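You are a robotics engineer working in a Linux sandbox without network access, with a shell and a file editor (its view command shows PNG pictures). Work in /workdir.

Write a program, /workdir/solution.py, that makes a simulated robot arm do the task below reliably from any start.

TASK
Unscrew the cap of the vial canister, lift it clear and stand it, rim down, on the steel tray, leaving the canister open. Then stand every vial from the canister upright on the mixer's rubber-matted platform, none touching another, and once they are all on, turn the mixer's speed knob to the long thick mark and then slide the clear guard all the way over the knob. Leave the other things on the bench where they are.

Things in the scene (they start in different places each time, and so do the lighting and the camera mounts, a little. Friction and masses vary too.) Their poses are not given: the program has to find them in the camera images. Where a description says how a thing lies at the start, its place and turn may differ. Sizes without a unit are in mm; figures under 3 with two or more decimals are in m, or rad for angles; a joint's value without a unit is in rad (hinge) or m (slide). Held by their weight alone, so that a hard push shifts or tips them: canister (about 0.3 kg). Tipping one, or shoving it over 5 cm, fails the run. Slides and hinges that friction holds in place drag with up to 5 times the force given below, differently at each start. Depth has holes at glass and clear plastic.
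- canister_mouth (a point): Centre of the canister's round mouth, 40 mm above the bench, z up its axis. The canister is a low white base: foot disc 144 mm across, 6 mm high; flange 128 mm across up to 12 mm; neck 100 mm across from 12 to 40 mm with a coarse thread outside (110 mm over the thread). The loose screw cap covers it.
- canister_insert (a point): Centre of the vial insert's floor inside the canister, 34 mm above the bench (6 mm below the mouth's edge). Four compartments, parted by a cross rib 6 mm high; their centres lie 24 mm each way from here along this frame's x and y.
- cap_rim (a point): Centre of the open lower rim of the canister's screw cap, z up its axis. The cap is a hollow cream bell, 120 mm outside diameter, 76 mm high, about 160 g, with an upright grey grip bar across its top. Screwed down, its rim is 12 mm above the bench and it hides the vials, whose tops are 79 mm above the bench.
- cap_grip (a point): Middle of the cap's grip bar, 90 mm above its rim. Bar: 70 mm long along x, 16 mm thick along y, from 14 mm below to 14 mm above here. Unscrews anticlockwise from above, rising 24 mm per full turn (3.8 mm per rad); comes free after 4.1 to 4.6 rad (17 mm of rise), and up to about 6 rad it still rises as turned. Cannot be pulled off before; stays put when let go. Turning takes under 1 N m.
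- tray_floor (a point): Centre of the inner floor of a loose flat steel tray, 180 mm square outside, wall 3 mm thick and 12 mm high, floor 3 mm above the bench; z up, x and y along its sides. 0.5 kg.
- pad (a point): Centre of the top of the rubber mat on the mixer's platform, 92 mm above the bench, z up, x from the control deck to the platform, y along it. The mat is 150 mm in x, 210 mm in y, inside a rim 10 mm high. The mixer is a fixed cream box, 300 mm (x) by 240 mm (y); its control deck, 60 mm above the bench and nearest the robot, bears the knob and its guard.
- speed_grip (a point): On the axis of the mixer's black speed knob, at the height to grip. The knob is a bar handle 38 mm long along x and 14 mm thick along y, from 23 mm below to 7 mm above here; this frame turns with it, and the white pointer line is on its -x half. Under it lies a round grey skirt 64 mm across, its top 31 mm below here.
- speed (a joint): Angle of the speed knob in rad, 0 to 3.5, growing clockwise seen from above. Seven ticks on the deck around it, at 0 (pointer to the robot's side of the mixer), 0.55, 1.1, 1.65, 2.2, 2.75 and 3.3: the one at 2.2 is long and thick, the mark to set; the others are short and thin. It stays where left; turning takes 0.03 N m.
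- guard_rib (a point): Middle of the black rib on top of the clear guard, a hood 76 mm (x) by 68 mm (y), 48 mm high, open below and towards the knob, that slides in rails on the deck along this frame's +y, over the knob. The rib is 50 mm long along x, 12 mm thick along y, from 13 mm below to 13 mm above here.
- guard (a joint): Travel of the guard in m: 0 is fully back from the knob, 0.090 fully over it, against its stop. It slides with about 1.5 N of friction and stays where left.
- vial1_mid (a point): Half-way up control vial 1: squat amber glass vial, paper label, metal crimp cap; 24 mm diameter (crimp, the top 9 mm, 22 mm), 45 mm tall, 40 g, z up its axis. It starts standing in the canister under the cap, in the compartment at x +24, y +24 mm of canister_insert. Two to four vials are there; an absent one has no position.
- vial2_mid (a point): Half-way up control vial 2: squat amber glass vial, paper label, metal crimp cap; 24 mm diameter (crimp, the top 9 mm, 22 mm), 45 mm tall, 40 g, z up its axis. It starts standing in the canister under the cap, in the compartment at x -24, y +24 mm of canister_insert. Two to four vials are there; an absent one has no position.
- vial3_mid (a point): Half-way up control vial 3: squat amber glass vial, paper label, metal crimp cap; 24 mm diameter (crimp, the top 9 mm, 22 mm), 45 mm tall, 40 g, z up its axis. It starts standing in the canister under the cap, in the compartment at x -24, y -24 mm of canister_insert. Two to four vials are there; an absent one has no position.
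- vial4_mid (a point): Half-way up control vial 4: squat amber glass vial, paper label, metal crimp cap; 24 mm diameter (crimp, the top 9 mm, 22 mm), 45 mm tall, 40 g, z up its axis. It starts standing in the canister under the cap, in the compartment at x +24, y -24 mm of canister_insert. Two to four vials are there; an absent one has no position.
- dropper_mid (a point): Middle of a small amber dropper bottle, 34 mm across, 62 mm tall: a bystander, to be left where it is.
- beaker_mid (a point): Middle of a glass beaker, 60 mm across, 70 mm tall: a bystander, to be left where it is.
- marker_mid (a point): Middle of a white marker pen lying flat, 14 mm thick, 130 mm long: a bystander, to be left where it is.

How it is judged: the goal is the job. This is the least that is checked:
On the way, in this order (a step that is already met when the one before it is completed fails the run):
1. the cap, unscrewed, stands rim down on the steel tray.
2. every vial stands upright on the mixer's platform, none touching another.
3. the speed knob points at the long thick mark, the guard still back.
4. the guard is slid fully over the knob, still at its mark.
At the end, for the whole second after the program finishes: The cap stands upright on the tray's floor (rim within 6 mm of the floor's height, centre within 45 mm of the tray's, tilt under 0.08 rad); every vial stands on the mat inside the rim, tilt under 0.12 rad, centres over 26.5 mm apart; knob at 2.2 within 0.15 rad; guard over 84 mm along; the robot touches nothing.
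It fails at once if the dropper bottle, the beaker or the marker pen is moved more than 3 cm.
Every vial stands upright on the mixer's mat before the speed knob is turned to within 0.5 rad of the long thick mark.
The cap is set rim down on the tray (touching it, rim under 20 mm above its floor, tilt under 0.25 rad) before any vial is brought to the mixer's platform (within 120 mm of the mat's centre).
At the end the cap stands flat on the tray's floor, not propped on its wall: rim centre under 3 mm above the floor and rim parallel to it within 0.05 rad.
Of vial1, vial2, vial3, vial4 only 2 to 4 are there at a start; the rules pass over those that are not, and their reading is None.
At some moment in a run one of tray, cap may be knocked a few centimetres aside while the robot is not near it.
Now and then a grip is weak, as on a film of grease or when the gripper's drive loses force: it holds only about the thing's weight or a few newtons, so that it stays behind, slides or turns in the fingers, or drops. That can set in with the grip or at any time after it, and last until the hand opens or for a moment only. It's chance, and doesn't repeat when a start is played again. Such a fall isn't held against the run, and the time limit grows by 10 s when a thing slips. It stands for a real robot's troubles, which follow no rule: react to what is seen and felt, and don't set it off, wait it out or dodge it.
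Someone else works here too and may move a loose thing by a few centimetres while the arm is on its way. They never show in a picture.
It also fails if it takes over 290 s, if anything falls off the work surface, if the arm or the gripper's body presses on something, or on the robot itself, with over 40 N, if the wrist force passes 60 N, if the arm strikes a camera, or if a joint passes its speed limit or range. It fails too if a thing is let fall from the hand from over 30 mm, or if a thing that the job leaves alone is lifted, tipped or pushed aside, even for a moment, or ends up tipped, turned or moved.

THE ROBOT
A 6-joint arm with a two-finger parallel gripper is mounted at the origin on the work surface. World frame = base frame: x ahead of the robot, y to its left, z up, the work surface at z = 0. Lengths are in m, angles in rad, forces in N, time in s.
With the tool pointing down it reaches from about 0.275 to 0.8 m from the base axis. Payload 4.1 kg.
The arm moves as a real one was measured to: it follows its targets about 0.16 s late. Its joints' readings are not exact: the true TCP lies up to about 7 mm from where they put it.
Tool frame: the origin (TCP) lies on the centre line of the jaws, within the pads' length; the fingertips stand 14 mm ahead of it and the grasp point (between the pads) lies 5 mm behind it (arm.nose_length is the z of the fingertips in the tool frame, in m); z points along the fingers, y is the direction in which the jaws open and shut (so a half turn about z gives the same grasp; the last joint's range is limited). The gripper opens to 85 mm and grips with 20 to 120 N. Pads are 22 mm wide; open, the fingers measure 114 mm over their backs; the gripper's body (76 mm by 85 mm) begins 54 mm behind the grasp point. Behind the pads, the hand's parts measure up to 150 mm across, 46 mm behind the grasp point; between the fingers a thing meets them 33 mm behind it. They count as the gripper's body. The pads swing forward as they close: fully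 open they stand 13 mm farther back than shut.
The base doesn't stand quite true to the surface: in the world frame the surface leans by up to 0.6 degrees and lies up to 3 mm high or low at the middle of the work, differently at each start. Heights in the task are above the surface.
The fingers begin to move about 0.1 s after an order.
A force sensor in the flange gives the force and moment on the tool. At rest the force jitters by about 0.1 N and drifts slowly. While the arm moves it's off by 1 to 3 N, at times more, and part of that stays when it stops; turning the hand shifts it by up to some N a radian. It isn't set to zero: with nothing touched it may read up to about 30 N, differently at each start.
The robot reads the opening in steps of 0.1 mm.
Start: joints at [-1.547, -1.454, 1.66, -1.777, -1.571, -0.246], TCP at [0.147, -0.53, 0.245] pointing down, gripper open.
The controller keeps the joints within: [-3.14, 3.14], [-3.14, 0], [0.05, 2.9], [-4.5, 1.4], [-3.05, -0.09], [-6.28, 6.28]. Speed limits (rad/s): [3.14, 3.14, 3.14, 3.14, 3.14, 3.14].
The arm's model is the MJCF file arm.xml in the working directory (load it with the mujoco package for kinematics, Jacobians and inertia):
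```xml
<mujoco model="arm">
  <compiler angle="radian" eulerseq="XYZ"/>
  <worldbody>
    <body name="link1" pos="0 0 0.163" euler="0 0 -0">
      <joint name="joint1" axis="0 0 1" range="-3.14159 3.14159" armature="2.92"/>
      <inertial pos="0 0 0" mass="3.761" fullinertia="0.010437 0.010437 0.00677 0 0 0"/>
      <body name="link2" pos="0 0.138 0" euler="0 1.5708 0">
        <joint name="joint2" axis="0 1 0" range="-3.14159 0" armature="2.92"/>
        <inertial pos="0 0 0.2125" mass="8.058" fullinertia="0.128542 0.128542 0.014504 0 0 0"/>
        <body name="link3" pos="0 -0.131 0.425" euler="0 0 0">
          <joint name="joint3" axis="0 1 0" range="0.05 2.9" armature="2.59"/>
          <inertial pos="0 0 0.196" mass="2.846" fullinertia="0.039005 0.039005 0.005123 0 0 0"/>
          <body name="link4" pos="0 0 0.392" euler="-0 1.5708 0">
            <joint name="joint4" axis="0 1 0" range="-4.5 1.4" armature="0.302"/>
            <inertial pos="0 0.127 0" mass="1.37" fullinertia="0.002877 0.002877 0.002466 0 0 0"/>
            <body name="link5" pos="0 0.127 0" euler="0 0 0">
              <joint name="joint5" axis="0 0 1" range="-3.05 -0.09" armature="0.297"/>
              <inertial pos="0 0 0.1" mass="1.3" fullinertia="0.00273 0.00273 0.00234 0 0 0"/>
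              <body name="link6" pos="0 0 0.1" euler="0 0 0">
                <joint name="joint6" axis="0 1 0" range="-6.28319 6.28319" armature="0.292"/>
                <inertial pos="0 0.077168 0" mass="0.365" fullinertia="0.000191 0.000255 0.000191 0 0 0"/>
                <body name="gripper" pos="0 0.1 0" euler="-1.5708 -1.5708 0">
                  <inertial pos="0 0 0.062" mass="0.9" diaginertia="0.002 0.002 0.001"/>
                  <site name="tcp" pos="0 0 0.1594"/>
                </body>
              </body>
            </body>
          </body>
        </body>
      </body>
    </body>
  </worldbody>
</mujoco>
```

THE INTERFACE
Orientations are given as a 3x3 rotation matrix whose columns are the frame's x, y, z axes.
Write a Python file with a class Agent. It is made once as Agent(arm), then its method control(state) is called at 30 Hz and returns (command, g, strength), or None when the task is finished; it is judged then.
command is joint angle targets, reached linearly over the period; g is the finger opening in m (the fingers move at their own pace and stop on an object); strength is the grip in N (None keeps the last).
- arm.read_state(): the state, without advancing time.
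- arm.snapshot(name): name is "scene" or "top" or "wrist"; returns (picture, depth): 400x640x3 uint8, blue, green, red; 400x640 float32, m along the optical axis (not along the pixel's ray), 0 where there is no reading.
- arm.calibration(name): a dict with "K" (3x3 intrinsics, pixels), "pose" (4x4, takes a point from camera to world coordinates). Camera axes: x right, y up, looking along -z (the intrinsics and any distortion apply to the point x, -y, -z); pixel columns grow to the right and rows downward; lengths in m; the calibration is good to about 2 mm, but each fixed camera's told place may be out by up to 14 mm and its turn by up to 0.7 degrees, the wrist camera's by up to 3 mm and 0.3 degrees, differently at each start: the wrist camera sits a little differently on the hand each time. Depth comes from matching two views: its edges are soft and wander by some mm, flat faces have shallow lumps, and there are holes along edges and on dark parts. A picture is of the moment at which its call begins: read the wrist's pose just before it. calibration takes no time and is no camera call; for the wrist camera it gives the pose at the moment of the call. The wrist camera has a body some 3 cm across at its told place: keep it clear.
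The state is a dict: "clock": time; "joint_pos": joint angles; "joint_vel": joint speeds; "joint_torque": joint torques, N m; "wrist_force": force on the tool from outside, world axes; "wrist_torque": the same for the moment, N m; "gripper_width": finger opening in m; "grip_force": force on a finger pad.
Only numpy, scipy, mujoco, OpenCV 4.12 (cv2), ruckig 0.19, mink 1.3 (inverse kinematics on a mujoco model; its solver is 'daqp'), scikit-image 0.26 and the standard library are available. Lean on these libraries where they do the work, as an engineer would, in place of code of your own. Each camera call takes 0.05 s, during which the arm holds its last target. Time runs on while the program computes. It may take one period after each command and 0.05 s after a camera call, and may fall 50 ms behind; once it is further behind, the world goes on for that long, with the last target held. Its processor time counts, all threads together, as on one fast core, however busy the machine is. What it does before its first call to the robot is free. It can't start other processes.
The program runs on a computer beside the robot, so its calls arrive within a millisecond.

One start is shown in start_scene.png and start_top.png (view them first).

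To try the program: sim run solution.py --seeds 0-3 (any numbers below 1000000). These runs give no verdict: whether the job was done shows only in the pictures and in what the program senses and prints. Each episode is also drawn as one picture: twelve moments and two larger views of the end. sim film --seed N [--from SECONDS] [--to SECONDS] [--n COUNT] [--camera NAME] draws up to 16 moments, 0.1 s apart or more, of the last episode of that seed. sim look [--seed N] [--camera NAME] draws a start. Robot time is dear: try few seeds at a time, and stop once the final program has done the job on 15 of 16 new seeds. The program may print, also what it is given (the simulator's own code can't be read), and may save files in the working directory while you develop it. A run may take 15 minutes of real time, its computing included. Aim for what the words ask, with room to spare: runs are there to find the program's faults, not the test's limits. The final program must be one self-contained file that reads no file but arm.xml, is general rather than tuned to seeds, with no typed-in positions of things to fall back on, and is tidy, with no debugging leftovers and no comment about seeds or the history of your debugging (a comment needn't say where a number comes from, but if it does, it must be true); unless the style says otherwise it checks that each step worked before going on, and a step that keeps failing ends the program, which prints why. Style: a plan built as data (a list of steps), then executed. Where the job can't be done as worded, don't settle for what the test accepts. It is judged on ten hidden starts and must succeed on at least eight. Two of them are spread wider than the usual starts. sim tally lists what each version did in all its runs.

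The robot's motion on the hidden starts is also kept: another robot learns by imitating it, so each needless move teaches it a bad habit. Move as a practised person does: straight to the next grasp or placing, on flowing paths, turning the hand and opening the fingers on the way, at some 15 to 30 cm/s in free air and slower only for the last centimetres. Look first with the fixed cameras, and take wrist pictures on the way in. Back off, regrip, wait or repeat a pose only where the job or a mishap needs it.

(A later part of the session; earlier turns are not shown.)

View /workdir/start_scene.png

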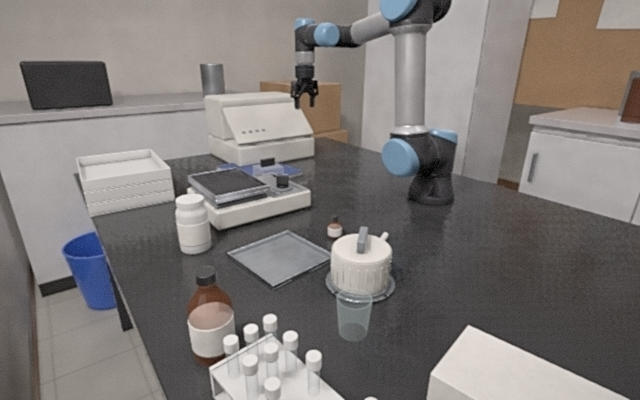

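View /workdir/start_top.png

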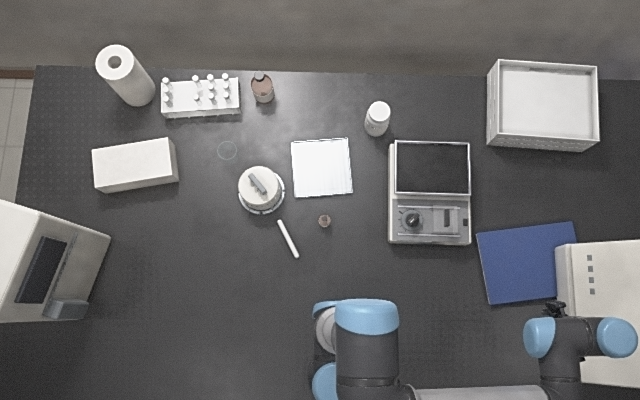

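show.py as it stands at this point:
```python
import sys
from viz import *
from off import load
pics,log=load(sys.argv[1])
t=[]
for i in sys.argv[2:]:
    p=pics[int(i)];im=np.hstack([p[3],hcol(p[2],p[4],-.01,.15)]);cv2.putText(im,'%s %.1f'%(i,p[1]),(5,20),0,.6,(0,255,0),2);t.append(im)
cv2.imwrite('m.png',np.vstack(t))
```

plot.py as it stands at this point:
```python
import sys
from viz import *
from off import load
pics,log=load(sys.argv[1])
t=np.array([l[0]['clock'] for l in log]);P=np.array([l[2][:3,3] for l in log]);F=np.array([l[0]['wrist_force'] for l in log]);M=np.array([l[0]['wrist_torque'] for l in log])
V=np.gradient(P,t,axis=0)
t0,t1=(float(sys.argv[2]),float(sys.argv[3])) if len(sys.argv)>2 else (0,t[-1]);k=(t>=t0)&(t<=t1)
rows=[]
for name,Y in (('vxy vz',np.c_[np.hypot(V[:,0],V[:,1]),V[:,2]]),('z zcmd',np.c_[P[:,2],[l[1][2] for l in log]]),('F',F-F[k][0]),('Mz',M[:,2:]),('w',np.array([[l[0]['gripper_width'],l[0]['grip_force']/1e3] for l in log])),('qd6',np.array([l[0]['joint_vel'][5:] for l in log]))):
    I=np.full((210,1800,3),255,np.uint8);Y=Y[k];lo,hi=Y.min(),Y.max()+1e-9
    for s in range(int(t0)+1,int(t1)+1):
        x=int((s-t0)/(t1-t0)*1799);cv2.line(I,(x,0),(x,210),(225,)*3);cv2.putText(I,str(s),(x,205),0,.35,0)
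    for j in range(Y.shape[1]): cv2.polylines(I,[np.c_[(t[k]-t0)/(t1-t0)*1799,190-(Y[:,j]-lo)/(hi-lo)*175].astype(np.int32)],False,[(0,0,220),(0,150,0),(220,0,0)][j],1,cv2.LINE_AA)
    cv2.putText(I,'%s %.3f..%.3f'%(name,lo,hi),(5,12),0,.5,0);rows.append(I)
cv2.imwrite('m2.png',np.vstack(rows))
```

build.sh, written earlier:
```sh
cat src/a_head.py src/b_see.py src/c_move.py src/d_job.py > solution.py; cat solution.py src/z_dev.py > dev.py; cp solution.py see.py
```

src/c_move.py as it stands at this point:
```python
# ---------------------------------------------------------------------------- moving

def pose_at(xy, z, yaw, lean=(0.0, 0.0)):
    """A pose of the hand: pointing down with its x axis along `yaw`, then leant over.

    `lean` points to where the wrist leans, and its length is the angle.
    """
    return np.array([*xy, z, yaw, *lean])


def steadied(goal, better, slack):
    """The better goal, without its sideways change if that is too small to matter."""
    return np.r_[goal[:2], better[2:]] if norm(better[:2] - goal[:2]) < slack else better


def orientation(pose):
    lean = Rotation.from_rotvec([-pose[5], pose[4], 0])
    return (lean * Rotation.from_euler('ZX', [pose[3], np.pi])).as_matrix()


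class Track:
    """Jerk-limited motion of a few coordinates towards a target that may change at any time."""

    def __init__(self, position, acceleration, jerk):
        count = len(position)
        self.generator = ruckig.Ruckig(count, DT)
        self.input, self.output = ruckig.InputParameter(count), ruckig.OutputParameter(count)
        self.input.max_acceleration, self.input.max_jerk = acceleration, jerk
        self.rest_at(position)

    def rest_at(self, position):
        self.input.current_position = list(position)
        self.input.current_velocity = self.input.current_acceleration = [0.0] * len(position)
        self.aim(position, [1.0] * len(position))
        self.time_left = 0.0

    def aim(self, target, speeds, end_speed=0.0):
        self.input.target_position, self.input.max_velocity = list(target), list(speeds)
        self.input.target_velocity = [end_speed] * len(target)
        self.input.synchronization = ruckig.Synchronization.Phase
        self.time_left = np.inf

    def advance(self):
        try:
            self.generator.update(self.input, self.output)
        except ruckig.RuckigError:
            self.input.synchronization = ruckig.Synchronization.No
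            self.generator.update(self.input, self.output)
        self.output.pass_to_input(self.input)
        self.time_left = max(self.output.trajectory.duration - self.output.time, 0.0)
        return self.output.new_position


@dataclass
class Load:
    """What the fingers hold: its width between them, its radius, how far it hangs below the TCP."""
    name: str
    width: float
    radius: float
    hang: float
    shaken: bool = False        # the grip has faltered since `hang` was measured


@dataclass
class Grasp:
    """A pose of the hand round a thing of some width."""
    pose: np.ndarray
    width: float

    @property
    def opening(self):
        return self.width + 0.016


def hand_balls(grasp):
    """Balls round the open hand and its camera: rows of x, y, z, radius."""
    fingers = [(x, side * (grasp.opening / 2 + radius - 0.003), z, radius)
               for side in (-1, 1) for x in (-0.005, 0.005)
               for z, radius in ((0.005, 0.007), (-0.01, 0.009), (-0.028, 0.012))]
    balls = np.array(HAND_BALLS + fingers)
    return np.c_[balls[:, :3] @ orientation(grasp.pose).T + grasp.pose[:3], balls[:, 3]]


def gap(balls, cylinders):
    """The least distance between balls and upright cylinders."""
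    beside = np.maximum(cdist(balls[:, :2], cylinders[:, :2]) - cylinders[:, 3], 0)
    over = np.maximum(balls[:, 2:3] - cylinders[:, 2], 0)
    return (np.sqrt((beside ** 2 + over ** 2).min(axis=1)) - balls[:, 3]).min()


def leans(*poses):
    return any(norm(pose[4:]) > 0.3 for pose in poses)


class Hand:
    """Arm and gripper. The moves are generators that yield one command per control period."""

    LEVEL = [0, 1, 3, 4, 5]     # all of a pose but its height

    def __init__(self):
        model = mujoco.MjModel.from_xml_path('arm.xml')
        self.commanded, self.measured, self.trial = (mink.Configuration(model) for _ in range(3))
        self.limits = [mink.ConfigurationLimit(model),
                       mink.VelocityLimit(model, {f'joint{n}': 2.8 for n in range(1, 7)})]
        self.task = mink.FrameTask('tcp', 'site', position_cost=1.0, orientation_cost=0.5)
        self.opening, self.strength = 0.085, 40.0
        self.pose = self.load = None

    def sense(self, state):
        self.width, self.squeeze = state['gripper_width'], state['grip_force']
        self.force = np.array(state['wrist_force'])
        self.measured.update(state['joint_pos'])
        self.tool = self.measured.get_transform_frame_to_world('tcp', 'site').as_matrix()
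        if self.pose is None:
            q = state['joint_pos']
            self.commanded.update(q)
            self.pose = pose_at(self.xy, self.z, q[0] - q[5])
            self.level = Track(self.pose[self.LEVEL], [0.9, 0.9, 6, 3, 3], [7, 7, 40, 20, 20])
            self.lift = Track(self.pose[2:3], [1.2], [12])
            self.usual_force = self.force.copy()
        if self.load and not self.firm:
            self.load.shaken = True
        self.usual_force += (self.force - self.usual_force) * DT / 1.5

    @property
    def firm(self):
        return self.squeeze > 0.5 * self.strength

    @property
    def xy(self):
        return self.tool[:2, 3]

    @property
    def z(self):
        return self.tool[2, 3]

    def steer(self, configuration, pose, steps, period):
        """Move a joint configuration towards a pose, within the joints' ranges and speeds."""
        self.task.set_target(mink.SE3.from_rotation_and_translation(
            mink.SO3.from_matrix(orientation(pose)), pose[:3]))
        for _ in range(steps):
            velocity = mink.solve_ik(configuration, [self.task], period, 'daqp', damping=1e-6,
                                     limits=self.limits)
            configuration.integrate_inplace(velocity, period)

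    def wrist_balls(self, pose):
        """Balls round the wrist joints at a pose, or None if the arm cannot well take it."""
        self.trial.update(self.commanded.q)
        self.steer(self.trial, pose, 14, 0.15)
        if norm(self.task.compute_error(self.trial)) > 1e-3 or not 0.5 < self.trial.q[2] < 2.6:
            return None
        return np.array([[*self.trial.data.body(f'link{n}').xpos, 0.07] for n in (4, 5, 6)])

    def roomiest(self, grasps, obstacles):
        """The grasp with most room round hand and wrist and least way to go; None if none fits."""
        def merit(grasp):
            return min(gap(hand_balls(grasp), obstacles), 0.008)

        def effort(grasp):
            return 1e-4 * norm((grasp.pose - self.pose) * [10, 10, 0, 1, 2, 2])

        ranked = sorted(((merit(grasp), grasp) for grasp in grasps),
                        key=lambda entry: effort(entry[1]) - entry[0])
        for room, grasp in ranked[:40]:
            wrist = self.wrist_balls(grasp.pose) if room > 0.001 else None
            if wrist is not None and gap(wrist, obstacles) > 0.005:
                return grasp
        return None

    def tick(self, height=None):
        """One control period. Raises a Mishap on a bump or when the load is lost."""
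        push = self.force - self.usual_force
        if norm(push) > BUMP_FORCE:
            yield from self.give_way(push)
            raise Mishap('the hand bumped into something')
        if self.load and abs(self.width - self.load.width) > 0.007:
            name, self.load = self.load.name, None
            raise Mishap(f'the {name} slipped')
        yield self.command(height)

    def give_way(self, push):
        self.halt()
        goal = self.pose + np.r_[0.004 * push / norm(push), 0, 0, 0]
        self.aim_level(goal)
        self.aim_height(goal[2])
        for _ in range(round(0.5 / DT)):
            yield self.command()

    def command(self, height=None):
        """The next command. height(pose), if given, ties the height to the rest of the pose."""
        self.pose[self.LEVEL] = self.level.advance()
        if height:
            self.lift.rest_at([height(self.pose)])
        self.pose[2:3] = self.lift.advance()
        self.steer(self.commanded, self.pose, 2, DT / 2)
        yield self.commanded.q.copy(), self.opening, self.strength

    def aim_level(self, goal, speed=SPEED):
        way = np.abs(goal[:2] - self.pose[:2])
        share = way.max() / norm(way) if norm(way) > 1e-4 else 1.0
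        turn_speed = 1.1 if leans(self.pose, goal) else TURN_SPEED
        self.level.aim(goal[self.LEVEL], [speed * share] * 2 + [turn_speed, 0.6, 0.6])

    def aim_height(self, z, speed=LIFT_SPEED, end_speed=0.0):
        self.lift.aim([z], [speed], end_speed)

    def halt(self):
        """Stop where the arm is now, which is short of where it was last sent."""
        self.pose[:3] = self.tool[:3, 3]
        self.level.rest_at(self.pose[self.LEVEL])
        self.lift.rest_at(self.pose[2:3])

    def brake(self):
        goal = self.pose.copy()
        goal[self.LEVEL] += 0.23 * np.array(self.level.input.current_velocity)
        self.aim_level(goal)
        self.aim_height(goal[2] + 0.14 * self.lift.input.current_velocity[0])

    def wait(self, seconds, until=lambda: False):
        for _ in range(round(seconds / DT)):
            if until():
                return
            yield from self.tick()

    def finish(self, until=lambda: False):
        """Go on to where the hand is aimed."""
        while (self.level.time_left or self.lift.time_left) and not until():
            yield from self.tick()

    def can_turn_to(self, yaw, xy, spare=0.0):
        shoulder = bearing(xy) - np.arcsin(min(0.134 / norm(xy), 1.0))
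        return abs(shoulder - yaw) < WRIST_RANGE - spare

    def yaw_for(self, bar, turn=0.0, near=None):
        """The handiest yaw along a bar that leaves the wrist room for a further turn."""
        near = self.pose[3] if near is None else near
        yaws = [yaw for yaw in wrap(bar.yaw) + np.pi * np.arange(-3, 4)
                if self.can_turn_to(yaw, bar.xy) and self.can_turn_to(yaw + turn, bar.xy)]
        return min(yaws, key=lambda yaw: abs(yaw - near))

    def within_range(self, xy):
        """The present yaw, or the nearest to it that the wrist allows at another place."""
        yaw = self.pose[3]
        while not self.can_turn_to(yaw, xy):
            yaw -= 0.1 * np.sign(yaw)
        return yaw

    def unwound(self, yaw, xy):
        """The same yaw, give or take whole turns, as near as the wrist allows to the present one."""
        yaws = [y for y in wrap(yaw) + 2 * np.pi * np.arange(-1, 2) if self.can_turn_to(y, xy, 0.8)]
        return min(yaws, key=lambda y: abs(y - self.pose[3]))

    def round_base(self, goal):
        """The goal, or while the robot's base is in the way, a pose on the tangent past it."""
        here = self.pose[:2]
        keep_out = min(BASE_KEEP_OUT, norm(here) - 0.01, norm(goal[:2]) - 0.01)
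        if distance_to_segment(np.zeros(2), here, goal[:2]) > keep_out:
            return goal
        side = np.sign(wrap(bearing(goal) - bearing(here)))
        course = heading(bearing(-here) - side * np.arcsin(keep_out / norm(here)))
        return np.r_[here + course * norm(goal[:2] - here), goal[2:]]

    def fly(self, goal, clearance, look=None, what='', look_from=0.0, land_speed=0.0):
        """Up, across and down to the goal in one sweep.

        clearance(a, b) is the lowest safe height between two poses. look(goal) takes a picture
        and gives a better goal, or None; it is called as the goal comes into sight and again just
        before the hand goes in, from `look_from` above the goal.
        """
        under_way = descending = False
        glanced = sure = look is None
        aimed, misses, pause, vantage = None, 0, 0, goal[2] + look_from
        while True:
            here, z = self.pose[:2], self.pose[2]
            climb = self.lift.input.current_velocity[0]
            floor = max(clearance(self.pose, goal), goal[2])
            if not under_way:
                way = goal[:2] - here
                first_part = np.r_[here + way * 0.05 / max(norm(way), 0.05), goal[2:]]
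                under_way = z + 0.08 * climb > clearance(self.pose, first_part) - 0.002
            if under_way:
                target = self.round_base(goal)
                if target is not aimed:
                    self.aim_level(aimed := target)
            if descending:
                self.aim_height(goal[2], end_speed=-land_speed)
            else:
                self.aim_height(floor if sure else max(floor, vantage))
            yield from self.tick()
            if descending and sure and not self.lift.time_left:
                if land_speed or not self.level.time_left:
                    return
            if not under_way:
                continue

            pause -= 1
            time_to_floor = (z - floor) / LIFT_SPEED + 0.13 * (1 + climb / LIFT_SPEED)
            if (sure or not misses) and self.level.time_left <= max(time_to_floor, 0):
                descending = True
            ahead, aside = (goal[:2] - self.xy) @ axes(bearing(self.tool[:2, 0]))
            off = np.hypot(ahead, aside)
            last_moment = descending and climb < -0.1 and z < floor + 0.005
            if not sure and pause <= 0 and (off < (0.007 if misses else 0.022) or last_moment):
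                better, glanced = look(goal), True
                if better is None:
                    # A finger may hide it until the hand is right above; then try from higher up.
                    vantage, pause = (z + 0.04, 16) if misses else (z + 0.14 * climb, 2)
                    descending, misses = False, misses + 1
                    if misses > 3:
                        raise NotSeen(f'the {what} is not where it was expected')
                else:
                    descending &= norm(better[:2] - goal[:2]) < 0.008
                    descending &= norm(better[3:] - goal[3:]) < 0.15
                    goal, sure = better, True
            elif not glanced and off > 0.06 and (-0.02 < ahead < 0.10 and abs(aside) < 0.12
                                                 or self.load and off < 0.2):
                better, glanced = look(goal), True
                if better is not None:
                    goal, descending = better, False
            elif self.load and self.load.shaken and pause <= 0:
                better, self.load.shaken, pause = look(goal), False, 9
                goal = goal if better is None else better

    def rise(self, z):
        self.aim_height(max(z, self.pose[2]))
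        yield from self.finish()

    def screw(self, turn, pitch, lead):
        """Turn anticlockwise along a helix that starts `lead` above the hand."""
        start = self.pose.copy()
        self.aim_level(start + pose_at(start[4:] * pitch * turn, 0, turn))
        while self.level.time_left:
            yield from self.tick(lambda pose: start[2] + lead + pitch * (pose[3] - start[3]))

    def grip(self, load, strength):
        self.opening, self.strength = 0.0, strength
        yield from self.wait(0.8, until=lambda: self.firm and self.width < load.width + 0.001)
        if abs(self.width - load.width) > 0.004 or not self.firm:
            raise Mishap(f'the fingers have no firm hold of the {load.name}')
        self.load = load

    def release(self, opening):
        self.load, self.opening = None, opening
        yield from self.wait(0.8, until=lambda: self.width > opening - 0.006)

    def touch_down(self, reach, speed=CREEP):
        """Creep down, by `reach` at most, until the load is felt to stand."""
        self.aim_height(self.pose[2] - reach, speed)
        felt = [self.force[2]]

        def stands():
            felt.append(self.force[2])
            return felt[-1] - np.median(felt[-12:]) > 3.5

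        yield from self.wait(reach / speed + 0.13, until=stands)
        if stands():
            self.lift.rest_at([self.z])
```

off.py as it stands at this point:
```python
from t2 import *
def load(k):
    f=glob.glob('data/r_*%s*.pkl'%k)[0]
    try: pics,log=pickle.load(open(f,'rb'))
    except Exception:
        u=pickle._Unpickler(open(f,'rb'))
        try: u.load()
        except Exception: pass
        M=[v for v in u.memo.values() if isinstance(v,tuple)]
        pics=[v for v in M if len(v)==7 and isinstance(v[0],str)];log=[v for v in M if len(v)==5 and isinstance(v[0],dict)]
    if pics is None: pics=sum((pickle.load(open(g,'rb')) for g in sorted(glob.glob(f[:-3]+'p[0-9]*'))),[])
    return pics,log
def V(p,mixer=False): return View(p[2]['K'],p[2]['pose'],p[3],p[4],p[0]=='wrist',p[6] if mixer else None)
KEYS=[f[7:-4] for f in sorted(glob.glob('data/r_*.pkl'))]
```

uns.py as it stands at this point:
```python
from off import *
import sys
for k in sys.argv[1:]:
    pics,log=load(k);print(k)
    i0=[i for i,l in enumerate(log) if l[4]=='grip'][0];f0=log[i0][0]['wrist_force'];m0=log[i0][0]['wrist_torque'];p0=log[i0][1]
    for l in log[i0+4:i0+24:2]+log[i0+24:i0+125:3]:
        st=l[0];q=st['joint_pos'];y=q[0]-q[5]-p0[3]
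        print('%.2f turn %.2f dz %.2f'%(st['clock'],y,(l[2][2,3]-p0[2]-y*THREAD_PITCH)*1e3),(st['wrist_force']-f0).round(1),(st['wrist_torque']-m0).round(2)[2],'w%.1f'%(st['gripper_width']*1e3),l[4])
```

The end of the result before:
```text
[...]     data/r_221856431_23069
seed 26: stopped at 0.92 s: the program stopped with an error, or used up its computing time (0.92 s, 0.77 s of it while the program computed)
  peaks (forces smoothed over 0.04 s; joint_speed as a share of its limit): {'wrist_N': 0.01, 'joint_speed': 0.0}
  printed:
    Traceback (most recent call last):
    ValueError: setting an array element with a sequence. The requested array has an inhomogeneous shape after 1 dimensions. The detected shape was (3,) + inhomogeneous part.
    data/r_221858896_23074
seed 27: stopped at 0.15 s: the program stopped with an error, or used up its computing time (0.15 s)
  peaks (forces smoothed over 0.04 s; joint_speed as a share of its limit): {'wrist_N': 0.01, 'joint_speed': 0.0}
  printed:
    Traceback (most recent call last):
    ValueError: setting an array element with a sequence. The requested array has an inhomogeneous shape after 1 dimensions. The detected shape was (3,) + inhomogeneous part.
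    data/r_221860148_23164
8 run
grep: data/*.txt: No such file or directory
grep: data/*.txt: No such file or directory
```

```bash
cd /workdir; sed -i 's/        yield self.commanded.q.copy()/        return self.commanded.q.copy()/' src/c_move.py; sed -i "s#glob.glob('data/r_\*%s\*.pkl'%k)#glob.glob('[do]*/r_*%s*.pkl'%k)#" off.py; sh build.sh; cat > smoke.py <<'E'
from off import *
pics,log=load(18601);D={p[0]:p for p in pics[:3]}
class A:
    def calibration(s,c): return D[c][2]
    def snapshot(s,c): return D[c][3],D[c][4]
a=Agent(A());st=dict(log[0][0])
for i in range(900):
    r=a.control(st)
    if r is None: break
    st['joint_pos']=np.array(r[0])
print('ticks',i)
E
python smoke.py && sim run dev.py --seeds 20-27; grep foot_and data/*.txt
```

```text
Trying again to open the canister: the cap is not where it was expected.
Trying again to open the canister: the cap is not where it was expected.
Trying again to open the canister: the cap is not where it was expected.
Stopped, could not open the canister: the cap is not where it was expected.
ticks 326
seed 20: ran (35.87 s, 0.3 s of it while the program computed)
  peaks (forces smoothed over 0.04 s; joint_speed as a share of its limit): {'wrist_N': 16.78, 'joint_speed': 0.6}; upsets: ['tray was moved 26 mm at 9.1 s']
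  printed:
    data/r_221897939_23746
    34.3 Done.
    34.3 vials 2 knob err -0.024 rib-knob [-0.2503  0.9608] cap-tray [-3.0797 -2.9951] mount [ 1.8463 -1.0911  0.    ] shift [ 4.8671 13.3223]
seed 21: ran (31.89 s, 0.16 s of it while the program computed)
  peaks (forces smoothed over 0.04 s; joint_speed as a share of its limit): {'wrist_N': 14.17, 'joint_speed': 0.6}
  printed:
    data/r_221899566_23748
    30.4 Done.
    30.4 vials 2 knob err 0.003 rib-knob [0.5299 0.3781] cap-tray [-0.0964 -0.0296] mount [ 2.7102 -1.0325  0.    ] shift [-12.9445 -18.9728]
seed 22: ran (50.68 s, 0.2 s of it while the program computed)
  peaks (forces smoothed over 0.04 s; joint_speed as a share of its limit): {'wrist_N': 22.07, 'joint_speed': 0.6}
  printed:
    data/r_221897870_23752
    49.1 Done.
    49.1 vials 4 knob err 0.002 rib-knob [1.0302 0.5865] cap-tray [-0.1118  6.0222] mount [ 0.646 -0.445  0.   ] shift [7.6664 2.5679]
seed 23: ran (16.97 s, 0.11 s of it while the program computed)
  peaks (forces smoothed over 0.04 s; joint_speed as a share of its limit): {'wrist_N': 36.84, 'joint_speed': 0.6}; upsets: ['tray was moved 27 mm at 3.5 s']
  printed:
    data/r_221896724_23755
    10.5 Trying again to open the canister: the hand bumped into something.
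    12.2 Trying again to open the canister: the hand bumped into something.
    13.9 Trying again to open the canister: the hand bumped into something.
    15.6 Stopped, could not open the canister: the hand bumped into something.
    15.6 vials 0 knob err -1.982 rib-knob [ -0. -90.] cap-tray [-0.7426 -0.1251] mount [ 1.1273 -1.0125  0.    ] shift [1.5206 6.1552]
seed 24: ran (42.97 s, 0.3 s of it while the program computed)
  peaks (forces smoothed over 0.04 s; joint_speed as a share of its limit): {'wrist_N': 16.11, 'joint_speed': 0.6}; upsets: ['tray was moved 35 mm at 2.5 s', 'tray knocked at 31.7 s']
  printed:
    data/r_221967822_26130
    41.3 Done.
    41.3 vials 3 knob err -0.017 rib-knob [ 0.1195 -0.3642] cap-tray [-3.0303 -0.0194] mount [ 3.6176 -3.6018  0.    ] shift [ 15.8358 -21.1318]
seed 25: ran (45.01 s, 0.26 s of it while the program computed)
  peaks (forces smoothed over 0.04 s; joint_speed as a share of its limit): {'wrist_N': 22.96, 'joint_speed': 0.6}
  printed:
    data/r_221994061_27711
    43.5 Done.
    43.5 vials 4 knob err 0.005 rib-knob [0.6926 0.3443] cap-tray [ 2.8963 -0.0597] mount [ 0.4885 -2.5912  0.    ] shift [13.0427 -4.2257]
seed 26: ran (45.07 s, 0.12 s of it while the program computed)
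  peaks (forces smoothed over 0.04 s; joint_speed as a share of its limit): {'wrist_N': 15.82, 'joint_speed': 0.6}
  printed:
    data/r_221994820_27776
    43.6 Done.
    43.6 vials 4 knob err 0.017 rib-knob [0.1647 0.5002] cap-tray [-0.102  -0.0307] mount [-0.1682 -1.5269  0.    ] shift [ 16.5589 -12.6141]
seed 27: ran (48.33 s, 0.09 s of it while the program computed)
  peaks (forces smoothed over 0.04 s; joint_speed as a share of its limit): {'wrist_N': 17.4, 'joint_speed': 0.6}; upsets: ['tray was moved 32 mm at 3.1 s']
  printed:
    data/r_222019666_29506
    46.8 Done.
    46.8 vials 4 knob err -0.013 rib-knob [ 0.1289 -0.4589] cap-tray [-0.0582 -0.0335] mount [1.535  0.4524 0.    ] shift [-5.9261  4.2961]
seed 20 drawn, picture: /workdir/pics/film_43_20.png
seed 21 drawn, picture: /workdir/pics/film_43_21.png
seed 22 drawn, picture: /workdir/pics/film_43_22.png
seed 23 drawn, picture: /workdir/pics/film_43_23.png
seed 24 drawn, picture: /workdir/pics/film_43_24.png
seed 25 drawn, picture: /workdir/pics/film_43_25.png
seed 26 drawn, picture: /workdir/pics/film_43_26.png
seed 27 drawn, picture: /workdir/pics/film_43_27.png
8 run
data/r_221896724_23755.txt:7.31     foot_and_lid_heights [0.0031607113778591156; 0.1069793701171875]
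data/r_221897870_23752.txt:8.18     foot_and_lid_heights [0.0056176264770329; 0.10683470219373703]
data/r_221897939_23746.txt:7.74     foot_and_lid_heights [0.006076279561966658; 0.10753912478685379]
data/r_221899566_23748.txt:7.72     foot_and_lid_heights [0.005819189827889204; 0.10711648315191269]
data/r_221967822_26130.txt:8.13     foot_and_lid_heights [0.0059778764843940735; 0.10740384459495544]
data/r_221994061_27711.txt:7.28     foot_and_lid_heights [0.006061182357370853; 0.10666452348232269]
data/r_221994820_27776.txt:7.69     foot_and_lid_heights [0.00579094048589468; 0.10691511631011963]
data/r_222019666_29506.txt:8.17     foot_and_lid_heights [0.005828212946653366; 0.10751479864120483]
```

```bash
cd /workdir; sed -n 8,40p data/*23755.txt; python show.py 23755 5 6 7; python plot.py 23752
```

View /workdir/m.png

View /workdir/m2.png

```text
0.00   pic 2 wrist [ 0.1466 -0.5301  0.2453]
0.00     wrist_camera_error [ 0.0011 -0.001   0.    ]
0.29 fly begin
3.42   pic 3 wrist [0.6388 0.0701 0.193 ]
3.42     find_cap (651.8 91.3 123.1) yaw0.290 69x16 h116.3 sl0.007
3.88 fly end [ 0.6519  0.0913  0.1151 -2.8519 -0.0058  0.0047] w42.0 sq0
3.88 grip begin
4.17 grip end [ 0.6519  0.0913  0.1151 -2.8519 -0.0058  0.0047] w15.2 sq34
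7.31   pic 4 wrist [0.6515 0.0914 0.134 ]
7.31     foot_and_lid_heights [0.0031607113778591156; 0.1069793701171875]
7.31 fly begin
8.12   pic 5 wrist [0.6428 0.1106 0.1947]
8.12     find_tray None
8.88   pic 6 wrist [0.5685 0.2729 0.1914]
8.88     find_tray (584.5 308.2 8.5) yaw1.440 0x0 h0.0 sl0.000
9.89 fly end [ 0.5845  0.3082  0.1242  2.1981 -0.0058  0.0047] w15.2 sq35
9.89   pic 7 wrist [0.5842 0.308  0.137 ]
9.89     find_tray (581.5 308.2 8.7) yaw1.440 0x0 h0.0 sl0.000
9.89 fly begin
10.47 ## Trying again to open the canister: the hand bumped into something.
10.51 fly begin
10.91   pic 8 wrist [0.5829 0.308  0.1578]
10.91     find_tray (584.5 308.2 8.7) yaw1.440 0x0 h0.0 sl0.000
11.59 fly end [ 0.5815  0.3082  0.1238  2.1981 -0.0058  0.0047] w15.2 sq35
11.59   pic 9 wrist [0.5812 0.3081 0.1355]
11.59     find_tray (584.5 308.2 8.7) yaw1.440 0x0 h0.0 sl0.000
11.59 fly begin
12.18 ## Trying again to open the canister: the hand bumped into something.
12.21 fly begin
12.61   pic 10 wrist [0.5805 0.308  0.1577]
12.61     find_tray (584.5 308.2 8.7) yaw1.440 0x0 h0.0 sl0.000
13.29 fly end [ 0.5845  0.3082  0.1238  2.1981 -0.0058  0.0047] w15.2 sq34
13.29   pic 11 wrist [0.5842 0.3081 0.1357]
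```

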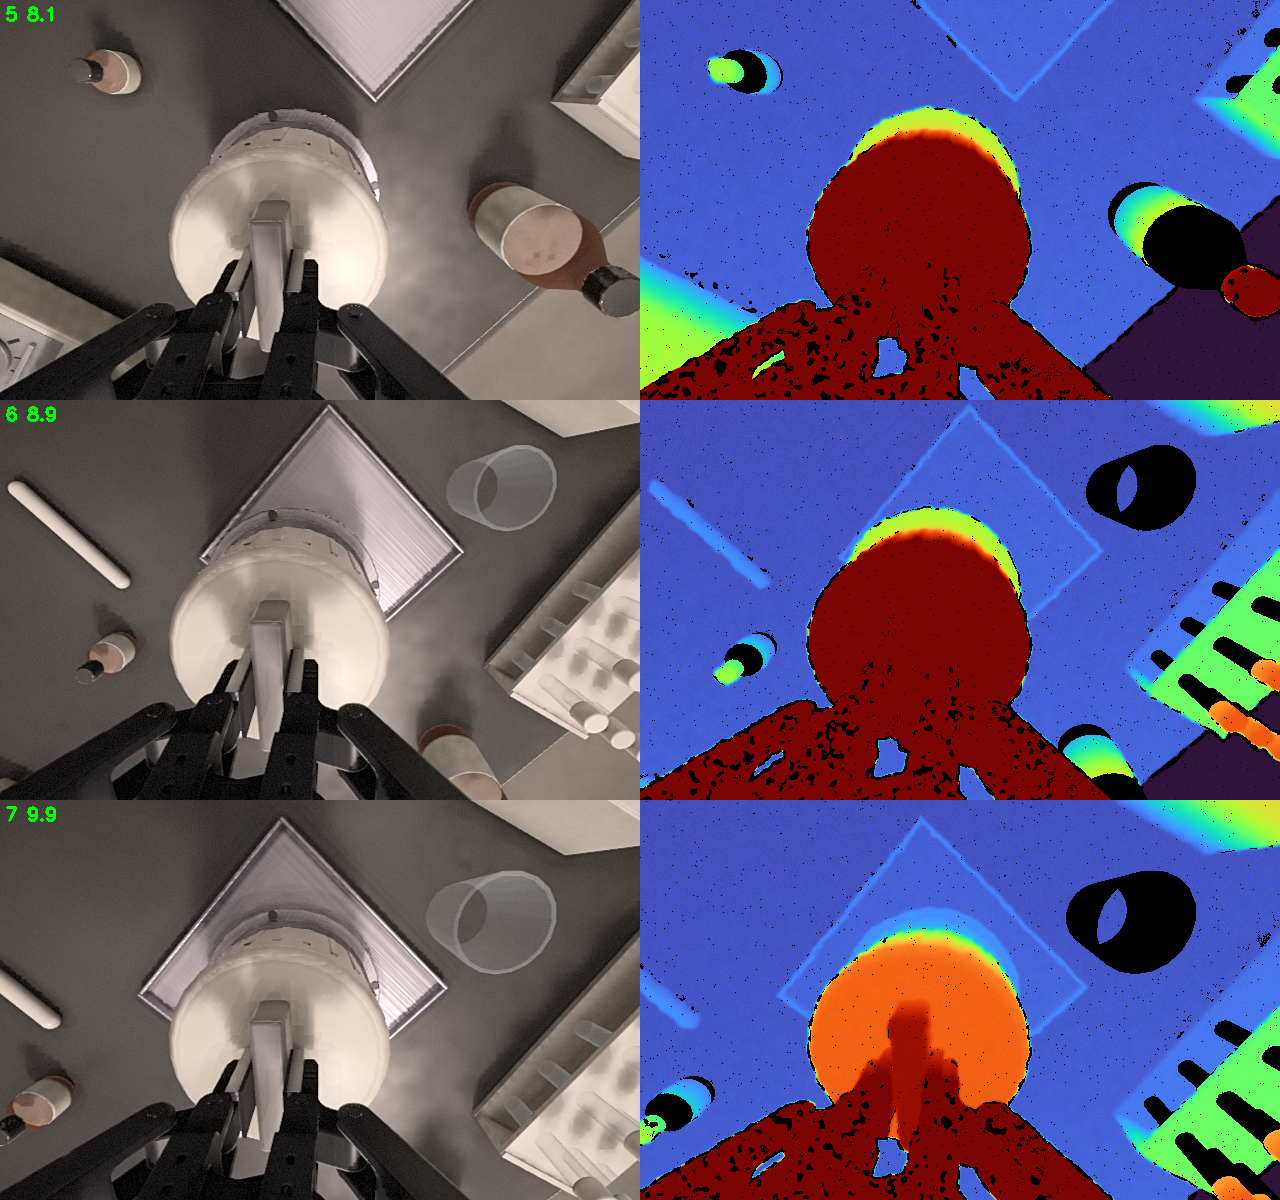

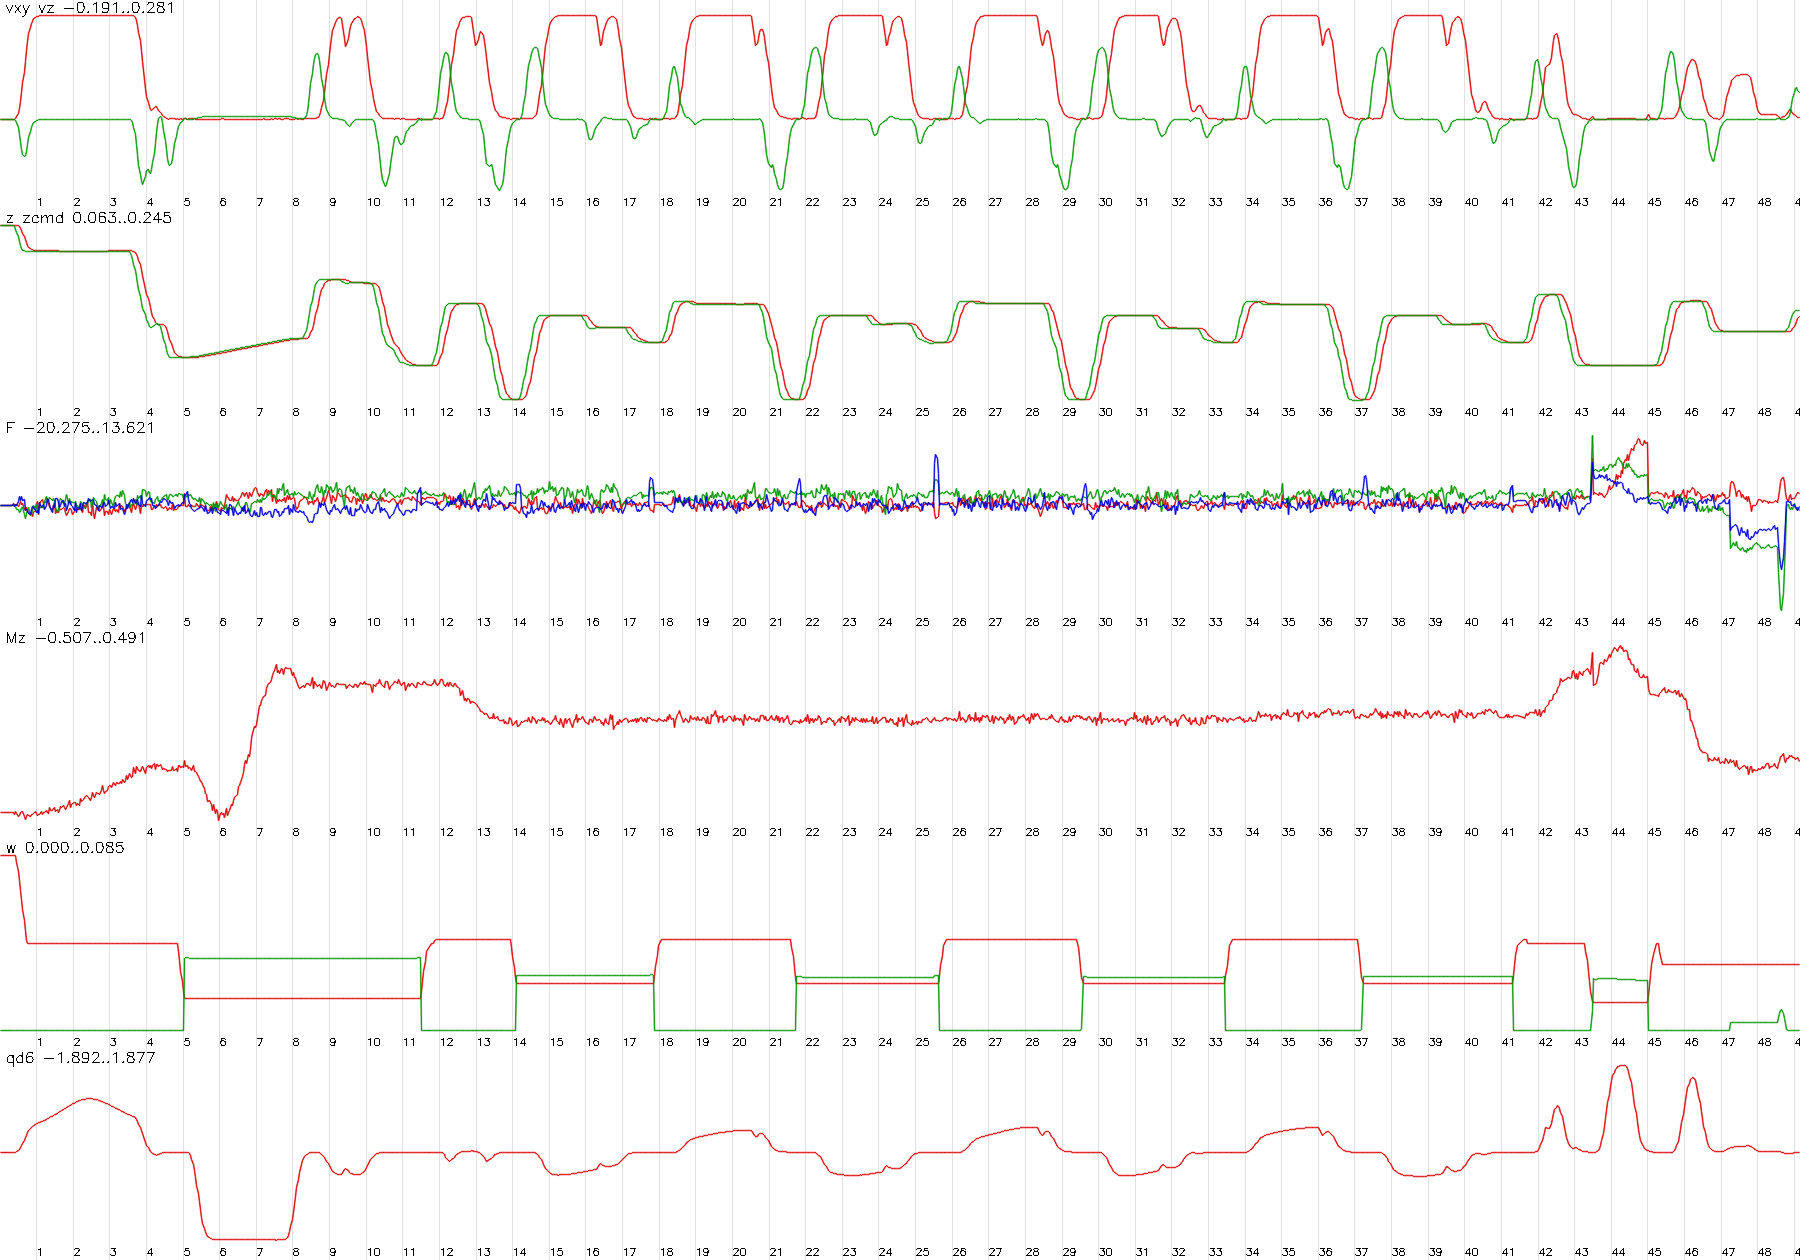

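```bash
cd /workdir; sed -i 's/i0+4:i0+24:2/i0+6:i0+30/;s/i0+24:i0+125:3/i0+30:i0+60:4/' uns.py; python uns.py 23755 23752; python show.py 23755 3 4
```

View /workdir/m.png

```text
23755
4.08 turn -0.00 dz 0.53 [-0.1  0.7  1.1] 0.01 w28.7 grip
4.11 turn -0.00 dz 0.34 [-0.   0.5  1. ] 0.03 w23.7 grip
4.14 turn -0.00 dz 0.22 [0.2 0.9 0.9] 0.02 w18.7 grip
4.17 turn -0.00 dz 0.28 [ 1.3 -1.6  2.3] -0.17 w15.2 after grip
4.21 turn -0.00 dz 0.30 [-0.   0.8  2.4] 0.04 w15.2 after grip
4.24 turn 0.00 dz 0.31 [0.1 0.3 2.9] 0.04 w15.2 after grip
4.28 turn 0.00 dz 0.33 [1.  0.5 1.1] 0.02 w15.2 after grip
4.31 turn 0.00 dz 0.34 [0.7 0.6 1. ] 0.03 w15.2 after grip
4.34 turn 0.00 dz 0.34 [0.5 0.1 0.7] 0.01 w15.2 after grip
4.38 turn 0.01 dz 0.33 [0.3 0.2 0. ] 0.02 w15.2 after grip
4.41 turn 0.01 dz 0.32 [ 0.2  0.2 -0.4] 0.01 w15.2 after grip
4.44 turn 0.02 dz 0.28 [ 0.   0.2 -1.4] 0.02 w15.2 after grip
4.47 turn 0.04 dz 0.25 [ 0.3  0.5 -1.3] 0.04 w15.2 after grip
4.51 turn 0.06 dz 0.21 [ 0.4  0.8 -1.3] 0.05 w15.2 after grip
4.54 turn 0.09 dz 0.19 [ 1.1  0.5 -1.4] 0.08 w15.2 after grip
4.58 turn 0.12 dz 0.19 [ 0.6  0.8 -0.6] 0.09 w15.2 after grip
4.61 turn 0.16 dz 0.18 [ 0.8  1.5 -2. ] 0.11 w15.2 after grip
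4.64 turn 0.21 dz 0.19 [ 1.1  1.  -1.5] 0.12 w15.2 after grip
4.67 turn 0.25 dz 0.19 [ 1.2  0.7 -1.6] 0.11 w15.2 after grip
4.71 turn 0.31 dz 0.20 [ 1.1  1.6 -1.3] 0.15 w15.2 after grip
4.74 turn 0.36 dz 0.20 [ 1.5  1.9 -1.9] 0.18 w15.2 after grip
4.78 turn 0.42 dz 0.20 [ 1.5  1.  -1.7] 0.24 w15.2 after grip
4.81 turn 0.48 dz 0.21 [ 2.4  1.4 -1.4] 0.27 w15.2 after grip
4.84 turn 0.54 dz 0.21 [ 1.5  2.3 -2.3] 0.31 w15.2 after grip
4.88 turn 0.61 dz 0.21 [ 1.8  2.1 -0.8] 0.38 w15.2 after grip
5.01 turn 0.86 dz 0.24 [ 4.1  3.2 -0.7] 0.54 w15.2 after grip
5.14 turn 1.11 dz 0.27 [ 3.7  3.8 -0.7] 0.74 w15.2 after grip
5.28 turn 1.36 dz 0.28 [ 4.3  5.3 -1.4] 0.91 w15.2 after grip
5.41 turn 1.62 dz 0.28 [ 4.2  4.7 -2.1] 1.06 w15.2 after grip
5.54 turn 1.87 dz 0.28 [ 3.5  7.8 -1.7] 1.21 w15.2 after grip
5.67 turn 2.12 dz 0.28 [ 1.1  8.2 -2. ] 1.3 w15.2 after grip
5.81 turn 2.38 dz 0.27 [ 1.2  9.5 -2.2] 1.33 w15.2 after grip
23752
4.94 turn -0.00 dz 0.61 [ 1.   0.5 -0.1] 0.02 w28.7 grip
4.97 turn -0.00 dz 0.40 [1.  0.5 0.5] 0.02 w23.7 grip
5.01 turn -0.00 dz 0.25 [ 1.  -0.2  0.3] 0.02 w18.7 grip
5.04 turn -0.00 dz 0.27 [ 3.3 -0.4  2. ] 0.06 w15.3 after grip
5.08 turn -0.00 dz 0.30 [0.7 0.1 1.8] 0.02 w15.3 after grip
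5.11 turn -0.00 dz 0.31 [0.7 0.  2.5] 0.03 w15.3 after grip
5.14 turn 0.00 dz 0.32 [1.2 0.4 1. ] 0.01 w15.3 after grip
5.17 turn 0.00 dz 0.33 [0.8 0.4 0.3] 0.01 w15.3 after grip
5.21 turn 0.00 dz 0.33 [ 0.7  0.6 -0. ] 0.01 w15.3 after grip
5.24 turn 0.01 dz 0.32 [ 1.   0.1 -0.6] -0.0 w15.3 after grip
5.28 turn 0.01 dz 0.31 [ 0.8 -0.6 -1.2] 0.03 w15.3 after grip
5.31 turn 0.02 dz 0.28 [ 0.7 -0.4 -1.3] -0.01 w15.3 after grip
5.34 turn 0.04 dz 0.25 [ 0.8 -0.3 -1.1] -0.01 w15.3 after grip
5.38 turn 0.06 dz 0.25 [ 1.3 -0.7 -0.9] -0.01 w15.3 after grip
5.41 turn 0.09 dz 0.24 [ 0.8 -0.9 -0.8] -0.03 w15.3 after grip
5.44 turn 0.12 dz 0.24 [ 0.6 -0.  -0.7] -0.04 w15.3 after grip
5.47 turn 0.16 dz 0.23 [ 1.4 -1.2 -0.2] -0.07 w15.3 after grip
5.51 turn 0.21 dz 0.24 [ 1.  -0.2 -0.6] -0.06 w15.3 after grip
5.54 turn 0.25 dz 0.25 [ 0.9 -0.5 -0.5] -0.08 w15.3 after grip
5.58 turn 0.31 dz 0.25 [ 0.7 -1.  -1.3] -0.1 w15.3 after grip
5.61 turn 0.36 dz 0.25 [ 0.3 -1.5 -0.1] -0.13 w15.3 after grip
5.64 turn 0.42 dz 0.26 [-0.1 -1.  -0.9] -0.13 w15.3 after grip
5.67 turn 0.48 dz 0.26 [-0.1 -1.2 -1.8] -0.17 w15.3 after grip
5.71 turn 0.54 dz 0.26 [-0.1 -1.6 -1.5] -0.17 w15.3 after grip
5.74 turn 0.61 dz 0.26 [ 0.8 -1.4 -1.1] -0.18 w15.3 after grip
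5.88 turn 0.86 dz 0.27 [ 1.  -2.8 -0.5] -0.25 w15.3 after grip
6.01 turn 1.11 dz 0.27 [-0.2 -0.8 -2. ] -0.25 w15.3 after grip
6.14 turn 1.36 dz 0.33 [ 0.8 -2.4 -1.3] -0.27 w15.3 after grip
6.28 turn 1.62 dz 0.34 [ 1.9 -2.3  0.1] -0.23 w15.3 after grip
6.41 turn 1.87 dz 0.34 [ 2.3 -2.4 -0.8] -0.15 w15.3 after grip
6.54 turn 2.12 dz 0.34 [ 2.2 -1.6 -1.5] -0.08 w15.3 after grip
6.67 turn 2.38 dz 0.33 [ 2.6 -2.5 -0.2] 0.03 w15.3 after grip
```

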